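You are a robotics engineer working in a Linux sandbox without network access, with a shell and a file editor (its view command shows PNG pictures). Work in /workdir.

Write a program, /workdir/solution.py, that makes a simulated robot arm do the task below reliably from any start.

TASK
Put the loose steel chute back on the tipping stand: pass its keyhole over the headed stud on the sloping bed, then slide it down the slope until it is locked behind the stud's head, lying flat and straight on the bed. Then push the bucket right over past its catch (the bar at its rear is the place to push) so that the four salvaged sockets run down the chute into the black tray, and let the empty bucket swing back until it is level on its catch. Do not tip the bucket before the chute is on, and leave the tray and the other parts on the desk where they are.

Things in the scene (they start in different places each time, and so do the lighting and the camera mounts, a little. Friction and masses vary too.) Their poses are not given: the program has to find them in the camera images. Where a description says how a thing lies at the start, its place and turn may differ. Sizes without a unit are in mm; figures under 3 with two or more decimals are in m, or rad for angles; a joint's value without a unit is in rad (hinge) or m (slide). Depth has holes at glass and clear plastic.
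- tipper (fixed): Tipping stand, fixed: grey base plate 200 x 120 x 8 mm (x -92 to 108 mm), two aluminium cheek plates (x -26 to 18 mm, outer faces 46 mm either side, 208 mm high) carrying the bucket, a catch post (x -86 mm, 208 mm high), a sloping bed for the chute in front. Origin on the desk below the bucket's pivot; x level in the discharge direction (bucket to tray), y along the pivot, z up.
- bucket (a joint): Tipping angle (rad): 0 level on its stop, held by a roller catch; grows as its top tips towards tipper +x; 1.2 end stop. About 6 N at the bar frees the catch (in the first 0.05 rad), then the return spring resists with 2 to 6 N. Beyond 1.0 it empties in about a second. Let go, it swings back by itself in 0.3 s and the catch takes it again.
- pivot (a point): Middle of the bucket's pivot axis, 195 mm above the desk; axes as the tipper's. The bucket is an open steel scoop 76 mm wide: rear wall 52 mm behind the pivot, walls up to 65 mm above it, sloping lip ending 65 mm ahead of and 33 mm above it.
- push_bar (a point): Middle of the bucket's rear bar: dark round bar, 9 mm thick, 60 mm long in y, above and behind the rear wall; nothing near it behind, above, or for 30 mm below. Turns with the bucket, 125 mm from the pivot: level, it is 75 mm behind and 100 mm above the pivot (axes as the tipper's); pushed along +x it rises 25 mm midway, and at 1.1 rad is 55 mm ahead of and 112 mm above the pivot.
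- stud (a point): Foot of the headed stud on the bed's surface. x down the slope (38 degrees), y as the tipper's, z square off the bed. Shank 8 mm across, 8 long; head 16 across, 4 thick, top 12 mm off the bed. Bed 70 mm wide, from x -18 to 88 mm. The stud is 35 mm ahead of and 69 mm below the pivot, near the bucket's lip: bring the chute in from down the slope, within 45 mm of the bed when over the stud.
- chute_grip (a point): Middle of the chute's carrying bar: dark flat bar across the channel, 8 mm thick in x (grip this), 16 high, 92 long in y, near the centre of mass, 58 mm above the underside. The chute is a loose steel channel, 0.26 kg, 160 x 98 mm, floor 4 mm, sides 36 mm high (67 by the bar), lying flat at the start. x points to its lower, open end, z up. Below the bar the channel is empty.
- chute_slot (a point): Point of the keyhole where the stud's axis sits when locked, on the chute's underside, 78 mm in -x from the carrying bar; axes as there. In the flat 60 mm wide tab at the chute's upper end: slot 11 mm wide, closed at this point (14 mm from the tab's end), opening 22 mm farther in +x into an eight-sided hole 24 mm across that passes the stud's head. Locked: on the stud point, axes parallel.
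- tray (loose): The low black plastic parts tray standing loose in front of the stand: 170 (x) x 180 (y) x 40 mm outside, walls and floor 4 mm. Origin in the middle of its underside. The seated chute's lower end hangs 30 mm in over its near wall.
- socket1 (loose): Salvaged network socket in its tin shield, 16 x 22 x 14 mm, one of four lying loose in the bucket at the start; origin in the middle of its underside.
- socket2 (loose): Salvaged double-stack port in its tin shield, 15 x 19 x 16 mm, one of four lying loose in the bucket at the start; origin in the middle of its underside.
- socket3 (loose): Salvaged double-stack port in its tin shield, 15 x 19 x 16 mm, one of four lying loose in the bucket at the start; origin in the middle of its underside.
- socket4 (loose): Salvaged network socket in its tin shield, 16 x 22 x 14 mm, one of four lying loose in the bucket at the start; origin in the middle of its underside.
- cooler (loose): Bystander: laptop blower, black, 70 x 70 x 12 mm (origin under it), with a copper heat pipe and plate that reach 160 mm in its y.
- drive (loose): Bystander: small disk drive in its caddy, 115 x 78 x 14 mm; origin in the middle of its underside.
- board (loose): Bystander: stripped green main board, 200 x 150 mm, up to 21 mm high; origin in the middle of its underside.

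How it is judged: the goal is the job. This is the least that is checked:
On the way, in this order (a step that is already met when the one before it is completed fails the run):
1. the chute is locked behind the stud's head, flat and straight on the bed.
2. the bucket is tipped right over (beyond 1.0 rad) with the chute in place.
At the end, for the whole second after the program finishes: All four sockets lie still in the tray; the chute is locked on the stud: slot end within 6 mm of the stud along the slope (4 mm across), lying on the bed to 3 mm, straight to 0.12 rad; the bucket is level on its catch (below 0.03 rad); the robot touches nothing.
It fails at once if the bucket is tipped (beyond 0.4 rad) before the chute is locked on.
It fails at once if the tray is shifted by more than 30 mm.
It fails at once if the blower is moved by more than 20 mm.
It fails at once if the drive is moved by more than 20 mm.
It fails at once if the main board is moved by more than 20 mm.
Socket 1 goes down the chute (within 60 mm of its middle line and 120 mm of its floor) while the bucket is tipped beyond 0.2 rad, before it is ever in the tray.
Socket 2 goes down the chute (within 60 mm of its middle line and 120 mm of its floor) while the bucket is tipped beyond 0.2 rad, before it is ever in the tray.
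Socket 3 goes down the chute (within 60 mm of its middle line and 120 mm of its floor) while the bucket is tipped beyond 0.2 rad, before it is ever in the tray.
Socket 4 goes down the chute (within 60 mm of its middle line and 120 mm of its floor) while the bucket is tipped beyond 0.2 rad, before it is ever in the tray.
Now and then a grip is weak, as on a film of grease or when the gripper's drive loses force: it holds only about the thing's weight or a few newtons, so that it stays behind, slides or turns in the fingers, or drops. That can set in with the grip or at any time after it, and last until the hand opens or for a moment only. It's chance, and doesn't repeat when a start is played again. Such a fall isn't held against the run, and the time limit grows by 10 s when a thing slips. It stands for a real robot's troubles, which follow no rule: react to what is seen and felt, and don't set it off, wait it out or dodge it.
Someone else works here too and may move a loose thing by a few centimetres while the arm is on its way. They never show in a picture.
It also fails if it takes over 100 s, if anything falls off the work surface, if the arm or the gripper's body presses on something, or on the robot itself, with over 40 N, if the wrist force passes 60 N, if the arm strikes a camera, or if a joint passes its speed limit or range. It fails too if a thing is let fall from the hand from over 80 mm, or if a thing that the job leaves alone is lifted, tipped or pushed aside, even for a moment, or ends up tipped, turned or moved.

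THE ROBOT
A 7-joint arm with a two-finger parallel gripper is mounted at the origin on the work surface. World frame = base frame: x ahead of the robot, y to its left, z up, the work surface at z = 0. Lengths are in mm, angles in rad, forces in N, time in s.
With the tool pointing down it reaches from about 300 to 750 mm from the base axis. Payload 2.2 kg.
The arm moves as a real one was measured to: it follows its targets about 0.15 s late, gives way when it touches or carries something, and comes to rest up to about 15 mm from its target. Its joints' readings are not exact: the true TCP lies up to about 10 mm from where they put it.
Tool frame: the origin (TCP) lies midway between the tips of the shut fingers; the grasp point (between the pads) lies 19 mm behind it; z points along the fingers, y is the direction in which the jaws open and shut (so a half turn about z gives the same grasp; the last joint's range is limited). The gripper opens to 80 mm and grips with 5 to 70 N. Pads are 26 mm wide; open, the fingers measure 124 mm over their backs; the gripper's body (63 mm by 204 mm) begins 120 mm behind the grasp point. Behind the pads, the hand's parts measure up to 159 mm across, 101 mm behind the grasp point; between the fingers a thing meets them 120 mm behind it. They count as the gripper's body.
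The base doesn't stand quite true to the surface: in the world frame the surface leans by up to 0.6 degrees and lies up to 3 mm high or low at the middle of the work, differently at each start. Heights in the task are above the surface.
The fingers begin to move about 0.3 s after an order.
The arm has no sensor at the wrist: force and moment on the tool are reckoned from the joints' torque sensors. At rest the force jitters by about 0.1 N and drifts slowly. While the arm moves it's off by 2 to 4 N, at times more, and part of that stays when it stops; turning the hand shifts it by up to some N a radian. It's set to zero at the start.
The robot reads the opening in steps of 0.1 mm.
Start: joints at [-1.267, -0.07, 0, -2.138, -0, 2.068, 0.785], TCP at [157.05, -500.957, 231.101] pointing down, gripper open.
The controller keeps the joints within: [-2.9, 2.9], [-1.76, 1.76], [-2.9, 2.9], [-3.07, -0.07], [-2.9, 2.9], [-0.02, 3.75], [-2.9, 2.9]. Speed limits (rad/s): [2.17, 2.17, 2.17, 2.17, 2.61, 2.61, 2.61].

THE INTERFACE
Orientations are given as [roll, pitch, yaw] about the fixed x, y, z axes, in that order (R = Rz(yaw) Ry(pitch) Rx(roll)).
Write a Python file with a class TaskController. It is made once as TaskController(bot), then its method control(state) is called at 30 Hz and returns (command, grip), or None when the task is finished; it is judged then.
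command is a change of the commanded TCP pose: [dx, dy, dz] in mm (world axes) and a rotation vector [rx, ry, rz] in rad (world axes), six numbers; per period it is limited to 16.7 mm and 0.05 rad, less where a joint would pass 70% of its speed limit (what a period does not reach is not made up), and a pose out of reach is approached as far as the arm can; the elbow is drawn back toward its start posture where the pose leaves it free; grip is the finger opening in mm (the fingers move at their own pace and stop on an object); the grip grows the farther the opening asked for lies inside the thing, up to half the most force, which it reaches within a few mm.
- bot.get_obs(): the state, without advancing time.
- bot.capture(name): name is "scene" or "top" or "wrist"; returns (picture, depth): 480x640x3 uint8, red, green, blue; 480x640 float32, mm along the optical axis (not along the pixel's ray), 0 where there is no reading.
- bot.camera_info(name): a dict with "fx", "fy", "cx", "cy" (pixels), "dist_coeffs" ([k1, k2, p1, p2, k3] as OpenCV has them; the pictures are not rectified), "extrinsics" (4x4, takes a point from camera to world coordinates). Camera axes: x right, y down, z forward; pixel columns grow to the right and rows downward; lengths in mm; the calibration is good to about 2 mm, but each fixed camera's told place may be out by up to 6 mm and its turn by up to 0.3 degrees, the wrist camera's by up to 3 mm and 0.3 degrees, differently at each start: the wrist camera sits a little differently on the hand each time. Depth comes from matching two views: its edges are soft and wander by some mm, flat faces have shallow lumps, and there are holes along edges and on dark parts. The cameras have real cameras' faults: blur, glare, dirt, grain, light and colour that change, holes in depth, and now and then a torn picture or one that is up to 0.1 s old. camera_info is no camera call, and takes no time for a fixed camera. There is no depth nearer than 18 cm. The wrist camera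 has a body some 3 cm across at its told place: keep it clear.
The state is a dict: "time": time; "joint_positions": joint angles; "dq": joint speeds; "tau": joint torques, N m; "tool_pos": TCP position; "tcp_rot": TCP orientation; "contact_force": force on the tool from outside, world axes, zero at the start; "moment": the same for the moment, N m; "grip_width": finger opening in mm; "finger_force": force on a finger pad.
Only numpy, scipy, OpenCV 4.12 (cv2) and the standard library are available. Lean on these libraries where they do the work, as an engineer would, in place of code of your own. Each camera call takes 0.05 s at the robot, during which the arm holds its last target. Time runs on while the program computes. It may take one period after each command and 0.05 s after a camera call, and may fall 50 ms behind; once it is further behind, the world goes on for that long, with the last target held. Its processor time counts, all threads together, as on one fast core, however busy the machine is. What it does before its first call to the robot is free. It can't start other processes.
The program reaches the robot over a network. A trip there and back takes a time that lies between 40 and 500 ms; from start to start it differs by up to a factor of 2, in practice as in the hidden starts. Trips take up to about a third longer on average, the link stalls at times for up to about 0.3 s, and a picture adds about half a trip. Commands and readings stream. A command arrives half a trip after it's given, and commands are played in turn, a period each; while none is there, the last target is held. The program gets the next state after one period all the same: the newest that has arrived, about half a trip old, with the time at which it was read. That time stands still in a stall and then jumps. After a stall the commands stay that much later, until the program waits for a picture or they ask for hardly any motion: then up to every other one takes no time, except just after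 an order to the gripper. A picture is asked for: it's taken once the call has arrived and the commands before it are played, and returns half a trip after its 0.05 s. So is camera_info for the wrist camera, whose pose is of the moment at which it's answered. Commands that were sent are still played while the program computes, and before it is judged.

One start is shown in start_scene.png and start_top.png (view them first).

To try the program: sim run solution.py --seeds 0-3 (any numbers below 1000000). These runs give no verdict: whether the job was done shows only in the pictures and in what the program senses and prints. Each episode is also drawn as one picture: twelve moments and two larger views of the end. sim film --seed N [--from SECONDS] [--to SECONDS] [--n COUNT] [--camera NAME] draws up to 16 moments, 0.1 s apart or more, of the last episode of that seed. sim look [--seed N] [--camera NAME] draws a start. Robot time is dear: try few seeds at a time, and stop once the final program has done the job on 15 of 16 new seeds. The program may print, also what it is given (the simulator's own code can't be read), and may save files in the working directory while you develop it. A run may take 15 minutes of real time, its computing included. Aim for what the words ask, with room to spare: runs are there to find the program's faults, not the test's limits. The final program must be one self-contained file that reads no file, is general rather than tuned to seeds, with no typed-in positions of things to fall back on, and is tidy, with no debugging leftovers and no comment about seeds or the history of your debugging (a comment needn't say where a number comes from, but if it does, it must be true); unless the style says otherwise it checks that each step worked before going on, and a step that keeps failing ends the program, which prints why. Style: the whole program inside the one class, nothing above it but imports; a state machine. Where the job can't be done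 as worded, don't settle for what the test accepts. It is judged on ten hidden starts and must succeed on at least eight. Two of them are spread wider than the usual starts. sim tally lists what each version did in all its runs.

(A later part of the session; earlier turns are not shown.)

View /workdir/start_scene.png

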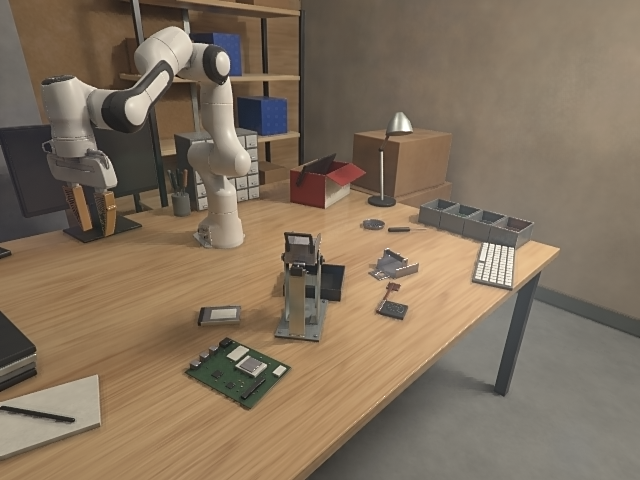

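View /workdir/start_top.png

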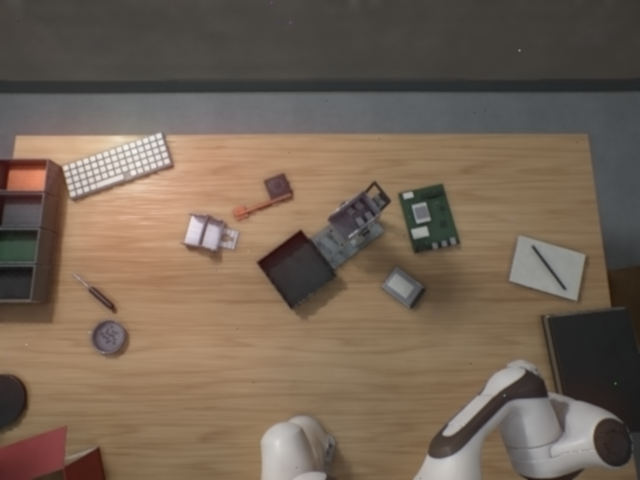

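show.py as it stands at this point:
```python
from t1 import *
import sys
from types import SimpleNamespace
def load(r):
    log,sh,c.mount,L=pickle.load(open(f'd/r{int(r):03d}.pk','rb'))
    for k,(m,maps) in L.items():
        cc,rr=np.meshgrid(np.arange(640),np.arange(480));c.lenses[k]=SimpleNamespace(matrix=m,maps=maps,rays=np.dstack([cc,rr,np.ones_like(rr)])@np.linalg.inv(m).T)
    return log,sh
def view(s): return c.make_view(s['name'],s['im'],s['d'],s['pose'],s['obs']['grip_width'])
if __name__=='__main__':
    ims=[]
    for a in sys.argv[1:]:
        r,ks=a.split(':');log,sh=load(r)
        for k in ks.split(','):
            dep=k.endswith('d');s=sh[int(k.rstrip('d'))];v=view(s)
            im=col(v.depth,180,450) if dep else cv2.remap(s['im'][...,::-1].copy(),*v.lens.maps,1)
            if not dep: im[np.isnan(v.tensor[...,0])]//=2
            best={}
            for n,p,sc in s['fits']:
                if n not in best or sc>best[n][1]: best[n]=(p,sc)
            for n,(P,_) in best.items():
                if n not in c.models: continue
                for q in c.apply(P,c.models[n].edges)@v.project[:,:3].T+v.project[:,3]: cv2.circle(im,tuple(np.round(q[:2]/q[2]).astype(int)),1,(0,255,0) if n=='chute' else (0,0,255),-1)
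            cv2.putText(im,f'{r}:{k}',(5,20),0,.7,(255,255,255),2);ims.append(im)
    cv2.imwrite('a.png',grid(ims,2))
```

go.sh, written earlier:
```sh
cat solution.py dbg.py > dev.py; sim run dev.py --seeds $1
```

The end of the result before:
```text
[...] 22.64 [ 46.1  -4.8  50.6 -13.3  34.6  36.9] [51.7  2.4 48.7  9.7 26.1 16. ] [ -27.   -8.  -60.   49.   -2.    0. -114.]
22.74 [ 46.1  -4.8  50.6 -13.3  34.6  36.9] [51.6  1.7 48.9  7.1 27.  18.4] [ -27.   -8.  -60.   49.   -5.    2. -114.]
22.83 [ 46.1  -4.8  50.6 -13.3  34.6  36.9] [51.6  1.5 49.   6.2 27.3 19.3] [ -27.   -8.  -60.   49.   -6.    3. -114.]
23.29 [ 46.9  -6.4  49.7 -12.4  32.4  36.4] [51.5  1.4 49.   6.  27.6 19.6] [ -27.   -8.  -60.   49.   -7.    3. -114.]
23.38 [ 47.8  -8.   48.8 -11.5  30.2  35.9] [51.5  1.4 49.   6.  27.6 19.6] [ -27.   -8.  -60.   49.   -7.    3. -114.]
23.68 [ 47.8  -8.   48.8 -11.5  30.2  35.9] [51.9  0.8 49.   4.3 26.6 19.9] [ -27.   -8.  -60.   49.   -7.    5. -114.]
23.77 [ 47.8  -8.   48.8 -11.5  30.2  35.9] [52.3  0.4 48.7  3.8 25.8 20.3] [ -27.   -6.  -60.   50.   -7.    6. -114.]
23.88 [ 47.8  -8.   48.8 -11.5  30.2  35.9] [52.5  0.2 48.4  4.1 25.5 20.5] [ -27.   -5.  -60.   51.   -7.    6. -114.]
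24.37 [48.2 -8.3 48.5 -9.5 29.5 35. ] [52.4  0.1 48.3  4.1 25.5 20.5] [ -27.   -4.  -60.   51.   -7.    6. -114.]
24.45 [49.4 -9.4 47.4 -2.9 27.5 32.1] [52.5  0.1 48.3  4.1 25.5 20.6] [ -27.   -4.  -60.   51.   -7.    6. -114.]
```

```bash
cd /workdir; sh go.sh 2-2; tail -n +17 d/r002.txt
```

```text
seed 2: ran (55.15 s, 1.03 s of it while the program computed)
  peaks (forces smoothed over 0.04 s; joint_speed as a share of its limit): {'wrist_N': 28.25, 'joint_speed': 0.65}; upsets: ['chute was moved 19 mm at 6.1 s']
  printed:
    Done: the chute is locked on, the bucket is empty and level.
    /workdir/d/r002 end 53.4
seed 2 drawn, picture: /workdir/pics/film_16_2.png
1 run
9.0    fit chute [ 0.3  1.2 -0.2] [3.6 0.5 6.8] [ 90 100  68]
9.0 == grasp
10.8  rest 0.6 err(tool) [-1.2  0.1 -1.2] [ 2.4 -0.8 -1.2] F [-0.2 -0.4  0. ] w 39.9 ff 0.0 q [ 0.6  0.4  0.1 -2.  -0.1  2.5  1.4]
11.8 == lift
13.2  rest 0.5 err(tool) [3.3 0.6 6.8] [-3.6 21.9  8.7] F [-0.4 -0.5  3.5] w 5.8 ff 35.0 q [ 0.6  0.4  0.1 -2.  -0.1  2.3  1.4]
13.5 look 4
13.5    fit chute [-1.5  0.4 -0.1] [-3.4  4.9 -6.2] [ 93 100  64]
13.5 == carry
16.6  rest 0.6 err(tool) [ 1.2 -7.9  5. ] [18.  -2.2 16.8] F [ 0.5 -3.2  3.1] w 5.8 ff 35.0 q [ 0.6  0.2 -0.1 -2.3 -0.8  2.2  1.5]
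17.0 look 5
17.0    fit chute [0.4 0.3 0.2] [ 4.5 -6.4  3.9] [ 98 100  69]
17.0    fit bed [2.3 2.3 0.2] [ 0. -0.  0.] [ 95 100  48]
17.0 == aim
18.8  rest 0.4 err(tool) [ 2.8 -3.  -0.5] [3.2 4.2 3.8] F [ 0.  -4.4  1.7] w 5.8 ff 35.0 q [ 0.5  0.1 -0.1 -2.3 -0.9  2.2  1.4]
19.8  rest 0.6 err(tool) [-3.5  3.1 -0.2] [-6.6 -7.6  0.8] F [-0.6 -4.   1.3] w 5.8 ff 35.0 q [ 0.5  0.1 -0.1 -2.3 -0.9  2.2  1.4]
20.0 look 6
20.0    fit chute [ 0.1 -0.  -0.1] [-0.8 -0.7  1.1] [ 96 100  68]
20.0    fit stud [-2.1 -2.6 -0.4] [ 0. -0.  0.] [82 83 36]
20.0    seating [-23.2   6.3  17. ] [6.7 5.9 0.4]
20.0 == thread
20.8  rest 0.4 err(tool) [-6.1  1.7 -1.1] [-6.8 -6.9 -1.2] F [-0.6 -4.5  1.8] w 5.8 ff 35.0 q [ 0.5  0.1 -0.1 -2.3 -0.9  2.2  1.4]
21.1 look 7
21.1    fit chute [-0.  -0.1  0.1] [-1.2 -0.5 -0.2] [ 97 100  69]
21.1    fit stud [ 0.2  0.4 -0.3] [ 0. -0.  0.] [ 76 100  38]
21.1    seating [-24.1   5.7  17.1] [5.6 6.2 1.3]
21.8  rest 0.4 err(tool) [-3.2  3.1 -2.3] [-5.1 -2.3  0.3] F [-0.7 -3.7  1.8] w 5.8 ff 35.0 q [ 0.5  0.1 -0.1 -2.3 -0.9  2.2  1.4]
22.1 look 8
22.1    fit chute [-0.  -0.1 -0. ] [-3.1 -1.3 -0.3] [ 96 100  68]
22.1    fit stud [ 0.5 -0.3  0.6] [ 0. -0.  0.] [ 84 100  37]
22.1    seating [-25.4   3.5  16.8] [-0.4  3.7  0.2]
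22.9  rest 0.6 err(tool) [0.7 0.4 0.5] [-2.3  1.8 -2.9] F [-1.1 -2.6  2.1] w 5.8 ff 35.0 q [ 0.5  0.1 -0.1 -2.3 -0.9  2.2  1.4]
23.2 look 9
23.2    fit chute [ 0.   0.3 -0. ] [ 5.9 -0.1 -0.1] [ 94 100  69]
23.2    fit stud [ 0.1  1.9 -0.2] [ 0. -0.  0.] [ 94 100  39]
23.2    seating [-22.5  -2.7  15. ] [3.9 2.1 2.8]
23.8  rest 0.3 err(tool) [2.6 0.5 0.2] [-2.  -4.1 -2.6] F [-1.5 -2.3  1.8] w 5.8 ff 35.0 q [ 0.5  0.1 -0.1 -2.3 -0.9  2.2  1.4]
24.7  rest 0.4 err(tool) [ 0.4  0.4 -0.4] [ 2.  -3.8 -6.4] F [-0.2 -2.   1.9] w 5.8 ff 35.0 q [ 0.5  0.1 -0.1 -2.3 -0.9  2.2  1.4]
25.8  rest 0.4 err(tool) [ 0.2  0.1 -2.4] [  1.7  -0.4 -16.9] F [-1.6 -2.6 -1.8] w 5.8 ff 35.0 q [ 0.5  0.1 -0.1 -2.3 -0.9  2.2  1.4]
26.1 look 10
26.1    fit chute [-0.2  0.2 -0.1] [5.1 3.  0.5] [94 90 63]
26.1    fit stud [0.2 0.5 0.3] [ 0. -0.  0.] [ 96 100  39]
26.1    seating [-22.4  -1.8   0.1] [ 5.5  1.4 17.4]
26.1 == slide
27.9  rest 0.5 err(tool) [ 1.3  4.  -2. ] [-2.6  5.1 -5.3] F [-0.4 -0.6 -3.2] w 5.8 ff 35.0 q [ 0.5  0.1 -0.1 -2.3 -0.9  2.3  1.5]
28.2 look 11
28.2    fit chute [-0.1  0.5  0. ] [7.2 3.1 6.4] [93 95 63]
28.2    fit stud [ 0.2 -0.6 -0.1] [ 0. -0.  0.] [ 98 100  48]
28.2    seating [-1.4 -1.4  0.6] [ 2.   5.8 11.6]
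28.2 == release
31.2  rest 0.6 err(tool) [ 5.1 -2.2  4.2] [ 0.9 26.5 13.8] F [ 0.  -0.9  0.8] w 40.1 ff 0.0 q [ 0.6  0.  -0.  -2.3 -0.8  2.1  1.5]
31.5 look 12
31.5    fit chute [ 1.4 -1.   0.1] [ 9.  -4.1 -6.3] [88 99 53]
31.5    fit stud [-0.7 -1.5 -0.1] [ 0. -0.  0.] [ 96 100  50]
31.5    seating [ 0.7 -0.3  0.5] [11.   1.7  5.3]
31.5 == tip
35.7  rest 0.9 err(tool) [-0.9 -0.8  0. ] [ -8.2 -12.4  13.5] F [ 0.5 -1.6  0.8] w 0.5 ff 0.0 q [ 0.4 -0.1 -0.7 -1.9  0.2  2.1 -1.5]
36.0 look 13
37.5  rest 0.3 err(tool) [ 2.2 -5.5 -0.7] [29.3 10.7 12.7] F [ 2.  -0.9 -0.9] w 0.5 ff 0.0 q [ 0.1 -0.  -0.4 -2.   0.3  2.2 -1.6]
38.4  rest 0.8 err(tool) [-2.7  2.2  4.2] [5.9 0.  0.5] F [ 0.8 -2.4 -0.2] w 0.5 ff 0.0 q [ 0.1 -0.  -0.4 -2.   0.3  2.3 -1.6]
39.3  rest 0.7 err(tool) [ 0.6 -0.3 -1.5] [-3.1  1.7 -0.3] F [ 1.5 -1.7  0.2] w 0.5 ff 0.0 q [-0.  -0.  -0.3 -2.1  0.3  2.3 -1.6]
39.6 look 14
42.9  rest 0.6 err(tool) [ 1.5  1.3 -1.5] [-12.5  12.7 -29.9] F [ 0.  -1.9 -1.4] w 0.5 ff 0.0 q [-0.1 -0.3 -0.  -2.3  0.2  2.3 -1.4]
43.5  rest 0.4 err(tool) [ 1.2  0.3 -0.9] [-7.6  7.5  2.2] F [ 0.9 -0.6 -1.4] w 0.5 ff 0.0 q [-0.1 -0.3 -0.  -2.3  0.2  2.3 -1.4]
43.8 look 15
45.6  rest 0.6 err(tool) [0.4 1.  1.2] [ 1.9  2.  -0.1] F [ 0.6 -1.6 -0.3] w 0.5 ff 0.0 q [-0.  -0.3 -0.  -2.3  0.2  2.3 -1.3]
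46.4  rest 0.7 err(tool) [-0.4 -0.6 -0.7] [ 0.3 -0.5  0.2] F [ 0.7 -1.3  0.3] w 0.5 ff 0.0 q [-0.  -0.3 -0.  -2.3  0.2  2.3 -1.3]
46.7 look 16
50.0  rest 0.7 err(tool) [0.8 3.  1.5] [-20.3   5.8 -10.4] F [ 1.9 -1.5 -0.3] w 0.5 ff 0.0 q [-0.2 -0.1 -0.1 -1.9  0.3  2.1 -1.6]
50.3 look 17
51.6  rest 0.6 err(tool) [3.2 2.3 0.9] [ -1.4  22.1 -15.9] F [ 0.6 -0.6  0. ] w 0.5 ff 0.0 q [-0.2 -0.2 -0.  -2.1  0.2  2.1 -1.5]
51.9 look 18
53.4  rest 0.4 err(tool) [ 4.2 -1.9  0.9] [ 22.6  28.6 -14.7] F [ 1.3 -2.1  0.8] w 0.5 ff 0.0 q [-0.  -0.4  0.1 -2.3  0.2  2.2 -1.2]
53.7 look 19
53.7 == done
```

```bash
cd /workdir; python3 show.py 2:13,14,15,17,18,19,13d,14d; python3 - <<'E'
from show import *
log,sh=load(2);S=sh[14]['stand'];np.set_printoptions(precision=1)
for st,T,_,_ in log[::4]:
    if 34<st['time']<49: print('%.2f'%st['time'],c.apply(np.linalg.inv(S),T[:3,3])-[0,0,195],c.apply(np.linalg.inv(S),st['tool_pos'])-[0,0,195],st['contact_force']@S[:3,:3])
E
```

View /workdir/a.png

View /workdir/pics/film_16_2.png

```text
34.02 [  2.2   0.  179.8] [ 66.8   1.5 176.3] [ 1.3  1.4 -0.7]
34.15 [-30.7   0.  174. ] [ 49.2   3.5 183.3] [ 2.2  2.4 -0.3]
34.27 [-63.1   0.  168.3] [ 27.8   4.5 184.3] [ 1.   1.4 -0.2]
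34.42 [-88.3   0.  163.8] [ -0.7   3.7 179.8] [ 2.1  1.2 -0.2]
34.47 [-103.9    0.   161.1] [-11.7   3.9 177.2] [ 1.1  1.5 -1.1]
34.68 [-109.9    0.   160. ] [-62.3   6.3 167.6] [ 1.9  2.4 -1.2]
35.03 [-110.    0.  160.] [-108.6    1.9  159.1] [ 0.9  2.9 -0.3]
35.17 [-110.    0.  160.] [-112.3    0.6  157.6] [ 1.5  2.6 -0.7]
35.33 [-110.    0.  160.] [-111.2   -0.4  157.9] [ 1.2  1.4 -0.6]
35.45 [-110.    0.  160.] [-110.9   -0.   158.8] [ 0.6  2.  -0.8]
35.59 [-110.    0.  160.] [-110.9    0.6  159.7] [ 0.5  1.9 -1.1]
36.01 [-110.     0.   159.3] [-111.2    0.7  158.9] [ 0.9  0.9 -0.9]
36.14 [-110.2    0.   155. ] [-111.5    1.   158.7] [ 1.1  1.4 -0.9]
36.27 [-110.4    0.   146.4] [-111.4    0.9  158.7] [ 1.3  1.4 -0.8]
36.42 [-110.9    0.   133.8] [-111.3    0.7  157.7] [ 1.5  2.5 -0.1]
36.54 [-111.4    0.   118. ] [-111.7    1.   153.4] [0.5 1.9 1.1]
36.68 [-111.9    0.   103.4] [-110.     3.5  141.7] [1.3 2.  1.6]
36.82 [-112.2    0.    92.8] [-108.4    6.   126.4] [0.8 1.5 0.6]
36.95 [-112.4    0.    86.3] [-108.8    6.2  109.6] [1.2 1.5 0.4]
37.08 [-112.5    0.    84. ] [-109.4    6.    95.6] [ 1.7  1.2 -0.5]
37.38 [-112.5    0.    84. ] [-110.1    5.5   83.1] [2.2 1.1 0.2]
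37.50 [-111.7   -0.7   84.1] [-110.3    5.4   83.1] [2.  1.1 0.5]
37.59 [-107.5   -4.7   84.8] [-110.4    5.4   83.1] [2.  1.3 0.8]
38.09 [-106.7   -5.4   84.9] [-109.2    0.6   82.7] [0.2 2.1 0.3]
38.23 [-106.7   -5.4   84.9] [-107.    -3.3   80.7] [ 1.1  2.2 -0.9]
38.36 [-106.6   -5.2   85.1] [-107.2   -3.4   80.6] [ 0.8  2.4 -0.5]
38.49 [-104.2   -2.2   88.1] [-107.8   -2.9   81.6] [ 0.3  2.6 -0.4]
38.78 [-104.    -2.    88.3] [-106.6   -1.9   82.7] [ 1.3  1.3 -0.6]
38.92 [-104.    -2.    88.3] [-105.5   -0.1   85. ] [1.5 1.7 0.1]
39.05 [-104.    -2.    88.3] [-104.5    0.7   85.8] [ 1.6  1.3 -0.5]
39.18 [-104.    -2.    88.3] [-104.     0.7   85.4] [ 1.7  1.4 -0.6]
39.60 [-103.3   -2.    88.3] [-104.     0.8   85.5] [ 1.2  1.7 -0.7]
39.73 [-98.   -2.   88.3] [-104.1    0.8   85.5] [ 1.   1.8 -0.7]
39.86 [-90.5  -2.   89.8] [-104.     0.7   85.5] [ 1.3  1.9 -0.9]
40.00 [-83.6  -2.   93.7] [-102.     0.1   84.9] [ 0.1  2.7 -0.4]
40.14 [-76.8  -2.   97.8] [-96.3  -1.7  84.8] [-5.1  4.1 -2. ]
40.27 [-69.6  -2.  101.3] [-95.7  -1.8  86. ] [-7.9  2.4 -4.8]
40.38 [-62.3  -2.  104.6] [-95.1  -2.   87.5] [-9.8  1.6 -7. ]
40.54 [-54.8  -2.  107.2] [-94.3  -2.2  90.8] [-12.    2.8  -8.4]
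40.67 [-47.1  -2.  109.4] [-93.4  -2.3  93.3] [-15.1   2.1 -10.2]
40.81 [-39.3  -2.  111. ] [-92.7  -2.3  95.4] [-18.4   1.8 -11.3]
40.94 [-31.4  -2.  112.2] [-91.9  -2.4  97.5] [-22.1   1.2 -12.5]
41.08 [-23.4  -2.  112.9] [-90.8  -2.5 100.3] [-26.3   1.8 -10.6]
41.21 [-15.4  -2.  113. ] [-79.5  -4.9 106.2] [-4.2  2.5  0.5]
41.33 [ -7.4  -2.  112.7] [-37.6 -11.8 110.8] [ 3.3  1.1 -0.4]
41.48 [  0.5  -2.  111.7] [-21.   -8.8 113.1] [ 1.4  1.4 -0.8]
41.61 [  8.4  -2.  110.4] [-17.1  -4.4 111.7] [ 0.6  2.  -1.2]
41.74 [ 16.1  -2.  108.5] [ -9.8  -4.2 110. ] [ 0.7  3.  -0.1]
41.85 [ 23.8  -2.  106.2] [ -1.9  -4.7 108.8] [ 0.7  2.4 -1. ]
42.01 [ 31.2  -2.  103.3] [  8.9  -4.1 107.1] [ 1.3  2.4 -0.2]
42.14 [ 38.5  -2.  100. ] [ 17.5  -2.7 105.1] [0.5 2.4 0.3]
42.27 [43.1 -2.  97.8] [ 25.8  -1.5 102.6] [0.  2.4 0.8]
42.59 [43.6 -2.  97.6] [43.1 -1.  95. ] [0.6 1.4 1.4]
42.73 [43.6 -2.  97.6] [44.8 -0.7 94.4] [-0.1  1.7  0.9]
42.85 [43.6 -2.  97.6] [44.7 -0.7 94.9] [0.3 2.  0.9]
42.99 [43.3 -1.9 97.2] [44.7 -0.8 95.1] [0.2 2.2 0.8]
43.10 [42.1 -1.3 95.8] [44.7 -0.8 95. ] [0.1 2.3 0.8]
43.42 [42.1 -1.3 95.8] [44.2 -0.2 94.5] [0.6 0.9 0.5]
43.55 [42.1 -1.3 95.8] [44.3 -0.  94.3] [0.9 1.  1.2]
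43.80 [42.1 -1.3 95.8] [44.2  0.  94.2] [0.9 1.  1.4]
44.08 [42.1 -1.3 95.8] [44.3  0.  94.2] [0.8 0.9 1.2]
44.23 [42.1 -1.3 95.8] [44.3  0.  94.2] [0.8 0.9 1.2]
44.36 [42.1 -1.3 95.8] [44.4  0.  94.2] [0.8 1.  1.2]
44.48 [42.1 -1.3 95.8] [44.5  0.  94.2] [0.9 1.2 1.3]
44.62 [42.1 -1.3 95.8] [44.6 -0.  94.1] [0.8 1.1 1.3]
44.76 [42.1 -1.3 95.8] [44.7 -0.  94.1] [0.9 1.1 1.2]
44.89 [44.8 -1.3 95.5] [44.8 -0.  94.1] [1.1 1.4 1.4]
45.02 [48.5 -1.2 95. ] [44.9 -0.1 94.1] [1.  1.3 1.3]
45.38 [48.5 -1.2 95. ] [49.6 -0.9 92.8] [1.5 1.5 0.1]
45.49 [48.5 -1.2 95. ] [51.6 -1.3 92.4] [ 1.2  1.7 -0.2]
45.66 [51.3 -0.6 95.4] [51.5 -1.3 92.6] [0.7 1.6 0. ]
45.78 [54.1  0.1 95.8] [51.5 -1.3 92.6] [ 0.5  1.7 -0.1]
46.17 [54.1  0.1 95.8] [55.  -0.3 92.8] [ 0.6  1.6 -0.4]
46.30 [54.1  0.1 95.8] [56.7  0.5 93.6] [ 0.1  1.3 -1. ]
46.43 [53.7  0.1 95.9] [56.7  0.7 93.8] [ 0.7  1.2 -0.7]
46.83 [45.6  0.  96. ] [56.4  0.9 93.6] [ 0.8  1.1 -0.9]
46.95 [32.7  0.  98.3] [56.4  0.8 93.6] [ 0.8  1.  -0.9]
47.08 [ 20.2   0.  102.9] [54.6  1.6 93.7] [ 2.2  0.9 -0.9]
47.23 [  7.3   0.  106.2] [41.9  4.1 95.9] [ 2.9  2.3 -0.8]
47.38 [ -5.8   0.  108.2] [ 23.7   2.6 101.5] [0.  2.1 0. ]
47.51 [-19.1   0.  108.7] [ 11.6   0.9 105.1] [ 1.4  3.  -0.2]
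47.63 [-32.4   0.  107.8] [  0.5   0.6 107.1] [ 1.9  1.9 -1.1]
47.77 [-45.5   0.  105.5] [-13.6   1.6 108.2] [2.9 1.9 0.4]
47.91 [-58.3   0.  101.8] [-28.7   2.8 107.8] [ 2.6  0.8 -0.5]
48.02 [-70.6   0.   96.8] [-40.3   3.  106.1] [1.5 1.1 0.1]
48.17 [-82.3   0.   90.5] [-53.9   3.2 102.7] [1.1 1.6 0. ]
48.29 [-94.    0.   84.8] [-64.8   3.4  98.5] [7.7 2.8 5.3]
48.43 [-106.8    0.    84. ] [-64.5   2.4  95.9] [10.5  3.2  5.9]
48.57 [-112.5    0.    84. ] [-65.4   1.8  93.4] [15.6  4.7 10.9]
48.70 [-112.4    0.    88.4] [-66.1   2.   93.3] [21.4  4.9 10.6]
48.83 [-111.8    0.   106.6] [-66.4   2.2  93.3] [25.1  5.8 12.1]
48.97 [-110.8    0.   135.8] [-66.4   2.3  93.6] [25.3  4.7  9.9]
```

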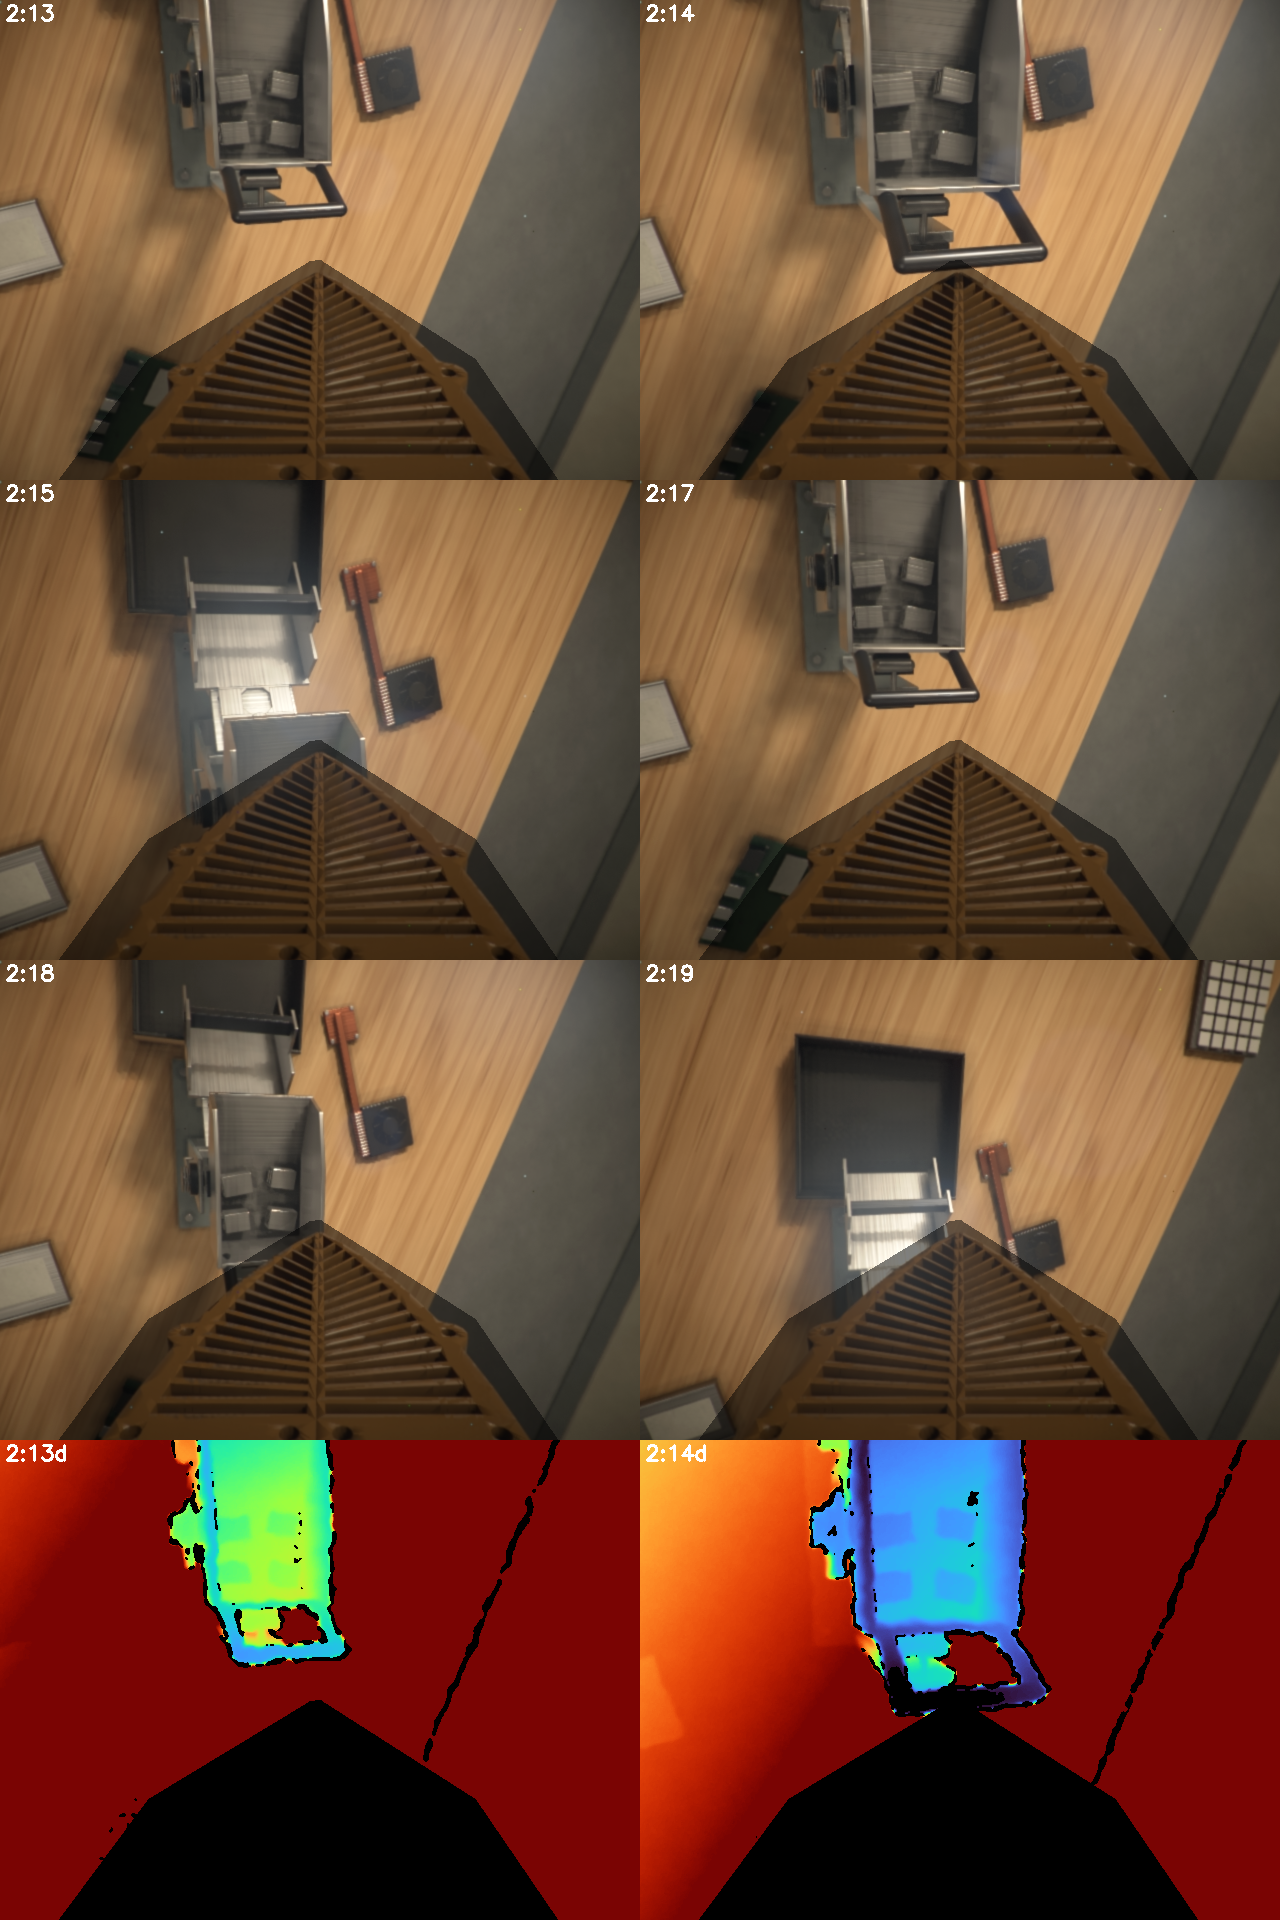

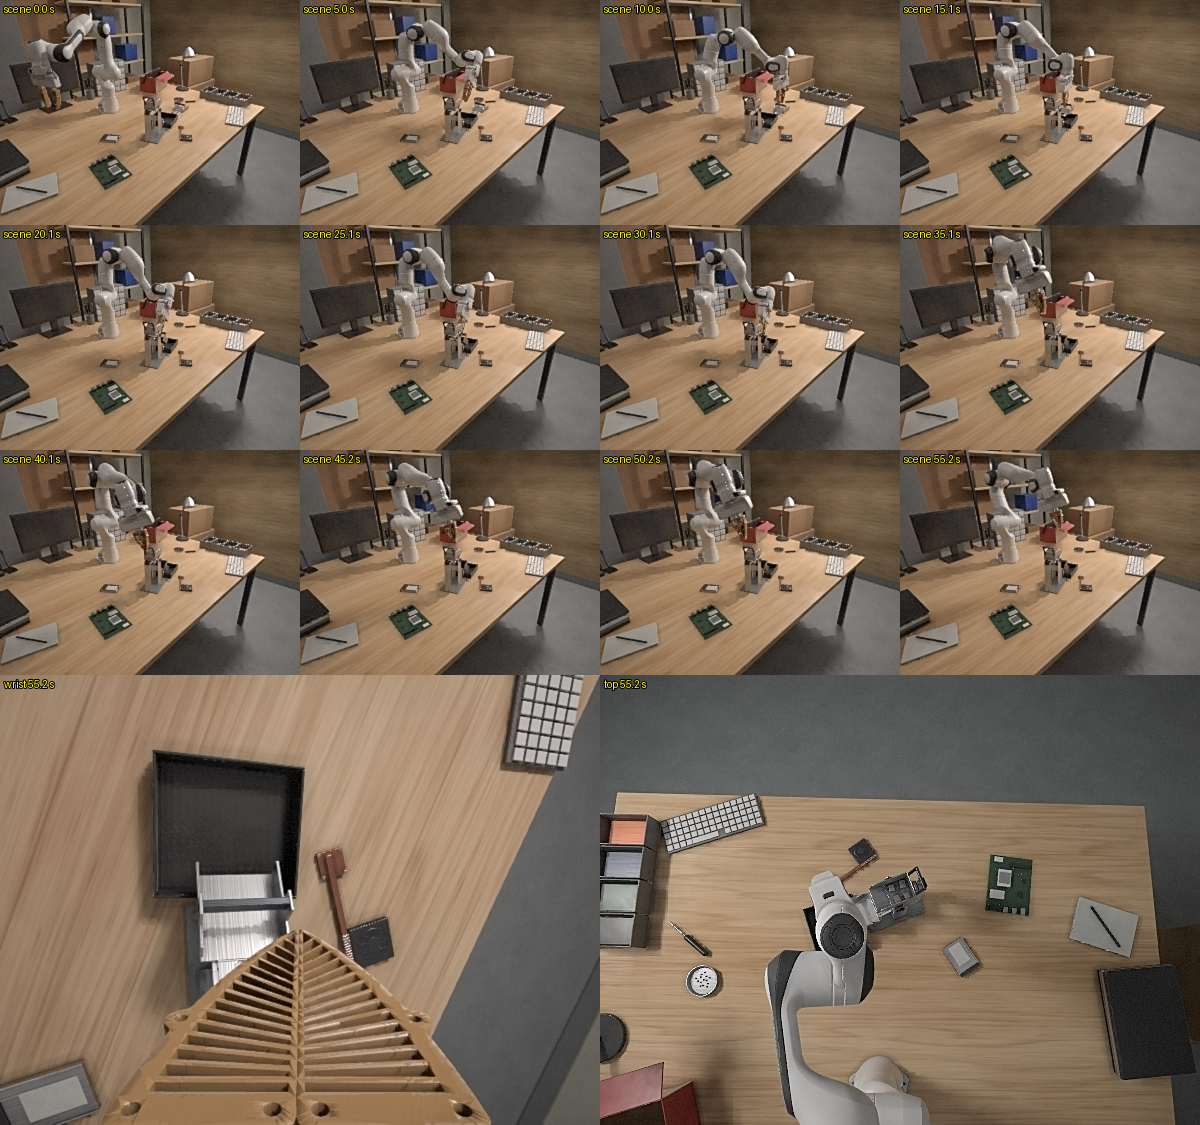

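```bash
cd /workdir; sim film --seed 2 --from 39.9 --to 41.7 --n 12 --camera wrist; python3 - <<'E'
from show import *
from scipy.spatial.transform import Rotation as Rot
log,sh=load(2);S=sh[14]['stand'];np.set_printoptions(precision=2)
for st,T,_,_ in log[::2]:
    if 39.9<st['time']<41.6: 
        A=c.frame(*st['tool_pos'],*st['tcp_rot']);print('%.2f'%st['time'],c.apply(np.linalg.inv(S),st['tool_pos'])-[0,0,195],c.gap(A,T)[3:]@S[:3,:3],st['contact_force']@S[:3,:3],st['moment']@S[:3,:3],st['finger_force'],st['grip_width'])
ims=[]
for k in (13,17,18):
    s=sh[k];v=view(s);p=c.apply(np.linalg.inv(S@c.frame(z=195)),c.cloud(v)).reshape(-1,3);p=p[np.isfinite(p[:,0])]
    a=np.zeros((500,700,3),'u1');b=a.copy()
    m=(abs(p[:,0]+15)<85)&(p[:,2]>-14)&(p[:,2]<110)&(abs(p[:,1])<60);p=p[m];p=p[np.argsort(p[:,2])]
    a[(440-p[:,2]*4).astype(int),(400+p[:,0]*4).astype(int)]=col(abs(p[:,1:2])+1e-3,0,50)[:,0]
    b[(250-p[:,1]*4).astype(int),(400+p[:,0]*4).astype(int)]=col(p[:,2:3],-14,110)[:,0]
    for x in range(0,700,40):
        for y in range(0,500,40): cv2.circle(a,(x,y),3 if x==400 or y==440 else 1,(255,255,255),-1);cv2.circle(b,(x,y+10),3 if x==400 or y==240 else 1,(255,255,255),-1)
    ims+=[a,b]
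cv2.imwrite('b.png',grid(ims,2))
E
ls -t pics | head -1
```

View /workdir/b.png

```text
picture: /workdir/pics/part_0_2.png
39.94 [-103.37    0.52   85.25] [ 0.03 -0.02 -0.01] [ 0.92  2.22 -0.59] [0.63 0.27 0.04] 0.0 0.504
40.00 [-102.03    0.11   84.9 ] [ 0.03 -0.02 -0.01] [ 0.14  2.71 -0.37] [0.57 0.25 0.01] 0.0 0.504
40.07 [-99.33  -0.58  84.46] [ 0.03 -0.02 -0.  ] [ 0.48  2.36 -0.89] [0.62 0.26 0.03] 0.0 0.504
40.14 [-96.28  -1.66  84.81] [ 0.03 -0.01  0.  ] [-5.09  4.14 -2.01] [ 1.4   1.7  -0.39] 2.571737766265869 0.504
40.21 [-96.22  -1.62  85.4 ] [ 0.03 -0.01  0.  ] [-5.55  2.   -3.29] [ 0.67  1.54 -0.46] 2.315838255453855 0.504
40.27 [-95.66  -1.78  86.04] [ 0.02 -0.01  0.  ] [-7.9   2.39 -4.82] [ 1.1   2.36 -0.67] 3.9004078810103238 0.504
40.34 [-95.27  -1.88  86.84] [ 0.02 -0.01  0.  ] [-8.88  2.04 -6.26] [ 1.13  2.74 -0.76] 4.462515078485012 0.504
40.38 [-95.1   -1.96  87.53] [ 0.02 -0.    0.  ] [-9.84  1.6  -7.  ] [ 1.21  3.01 -0.86] 4.936484608333558 0.504
40.48 [-94.7   -2.12  89.43] [0.02 0.01 0.01] [-11.66   1.95  -7.85] [ 1.23  3.75 -1.03] 6.128296125680208 0.504
40.54 [-94.34  -2.19  90.83] [0.02 0.01 0.01] [-11.97   2.75  -8.43] [ 1.23  3.94 -1.08] 6.345473863184452 0.504
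40.61 [-93.71  -2.24  92.17] [0.02 0.02 0.01] [-13.77   2.2   -9.2 ] [ 1.27  4.68 -1.27] 7.6064733462408185 0.504
40.67 [-93.36  -2.26  93.31] [0.02 0.02 0.01] [-15.14   2.1  -10.23] [ 1.3   5.13 -1.4 ] 8.374339761212468 0.504
40.74 [-93.02  -2.28  94.4 ] [0.01 0.03 0.01] [-17.29   2.08 -10.8 ] [ 1.35  5.58 -1.59] 9.189096693880856 0.504
40.81 [-92.66  -2.32  95.41] [0.01 0.03 0.01] [-18.38   1.77 -11.28] [ 1.4   6.13 -1.71] 10.030228234827518 0.504
40.87 [-92.32  -2.34  96.32] [0.01 0.04 0.  ] [-19.96   1.77 -11.55] [ 1.43  6.57 -1.86] 10.76854077167809 0.504
40.94 [-91.86  -2.38  97.53] [0.01 0.04 0.  ] [-22.07   1.19 -12.48] [ 1.55  7.12 -2.05] 11.70960757881403 0.504
41.00 [-91.47  -2.42  98.59] [0.01 0.05 0.  ] [-23.64   1.27 -12.1 ] [ 1.56  7.5  -2.2 ] 12.372294086962938 0.504
41.08 [-90.84  -2.5  100.26] [ 0.01  0.06 -0.  ] [-26.31   1.78 -10.65] [ 1.56  7.89 -2.44] 13.119241464883089 0.504
41.14 [-89.91  -2.75 102.52] [ 0.01  0.06 -0.  ] [-26.89   4.23  -6.09] [ 1.53  8.32 -2.63] 15.063637308776379 0.504
41.21 [-79.45  -4.88 106.16] [ 0.01  0.05 -0.  ] [-4.21  2.55  0.45] [ 0.68  0.61 -0.21] 0.0 0.504
41.27 [-55.07  -8.97 108.48] [0.01 0.03 0.01] [ 1.66  1.61 -1.33] [ 0.63 -0.06  0.11] 0.0 0.504
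41.33 [-37.55 -11.77 110.77] [0.01 0.02 0.02] [ 3.35  1.14 -0.35] [ 0.47 -0.23  0.16] 0.0 0.504
41.41 [-24.88 -11.68 112.74] [0.   0.01 0.02] [ 2.93  1.63 -0.03] [ 0.49 -0.16  0.14] 0.0 0.504
41.48 [-21.    -8.77 113.08] [0.   0.01 0.02] [ 1.41  1.43 -0.8 ] [0.72 0.07 0.06] 0.0 0.504
41.54 [-19.2   -6.02 112.58] [0.   0.01 0.02] [-0.12  1.16 -0.87] [0.8 0.1 0. ] 0.0 0.504
part_0_2.png
```

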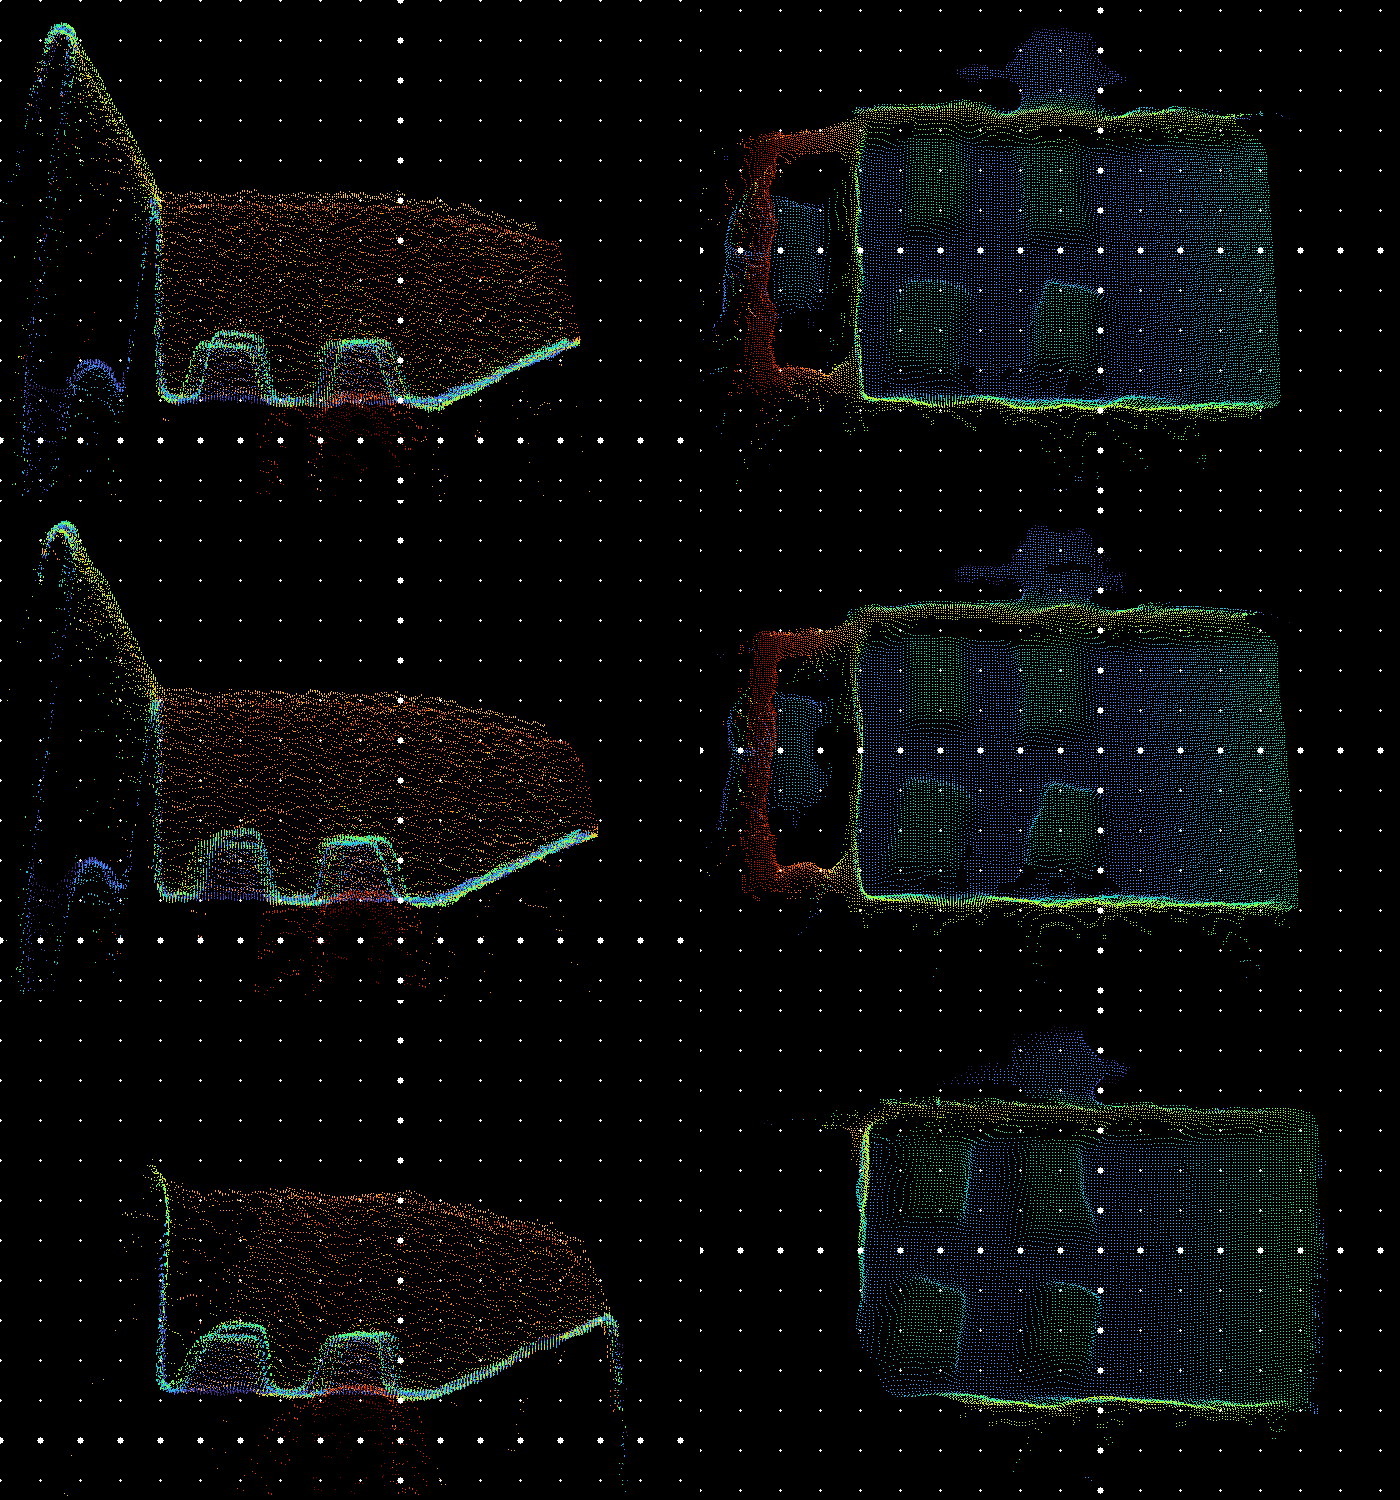

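View /workdir/pics/part_0_2.png

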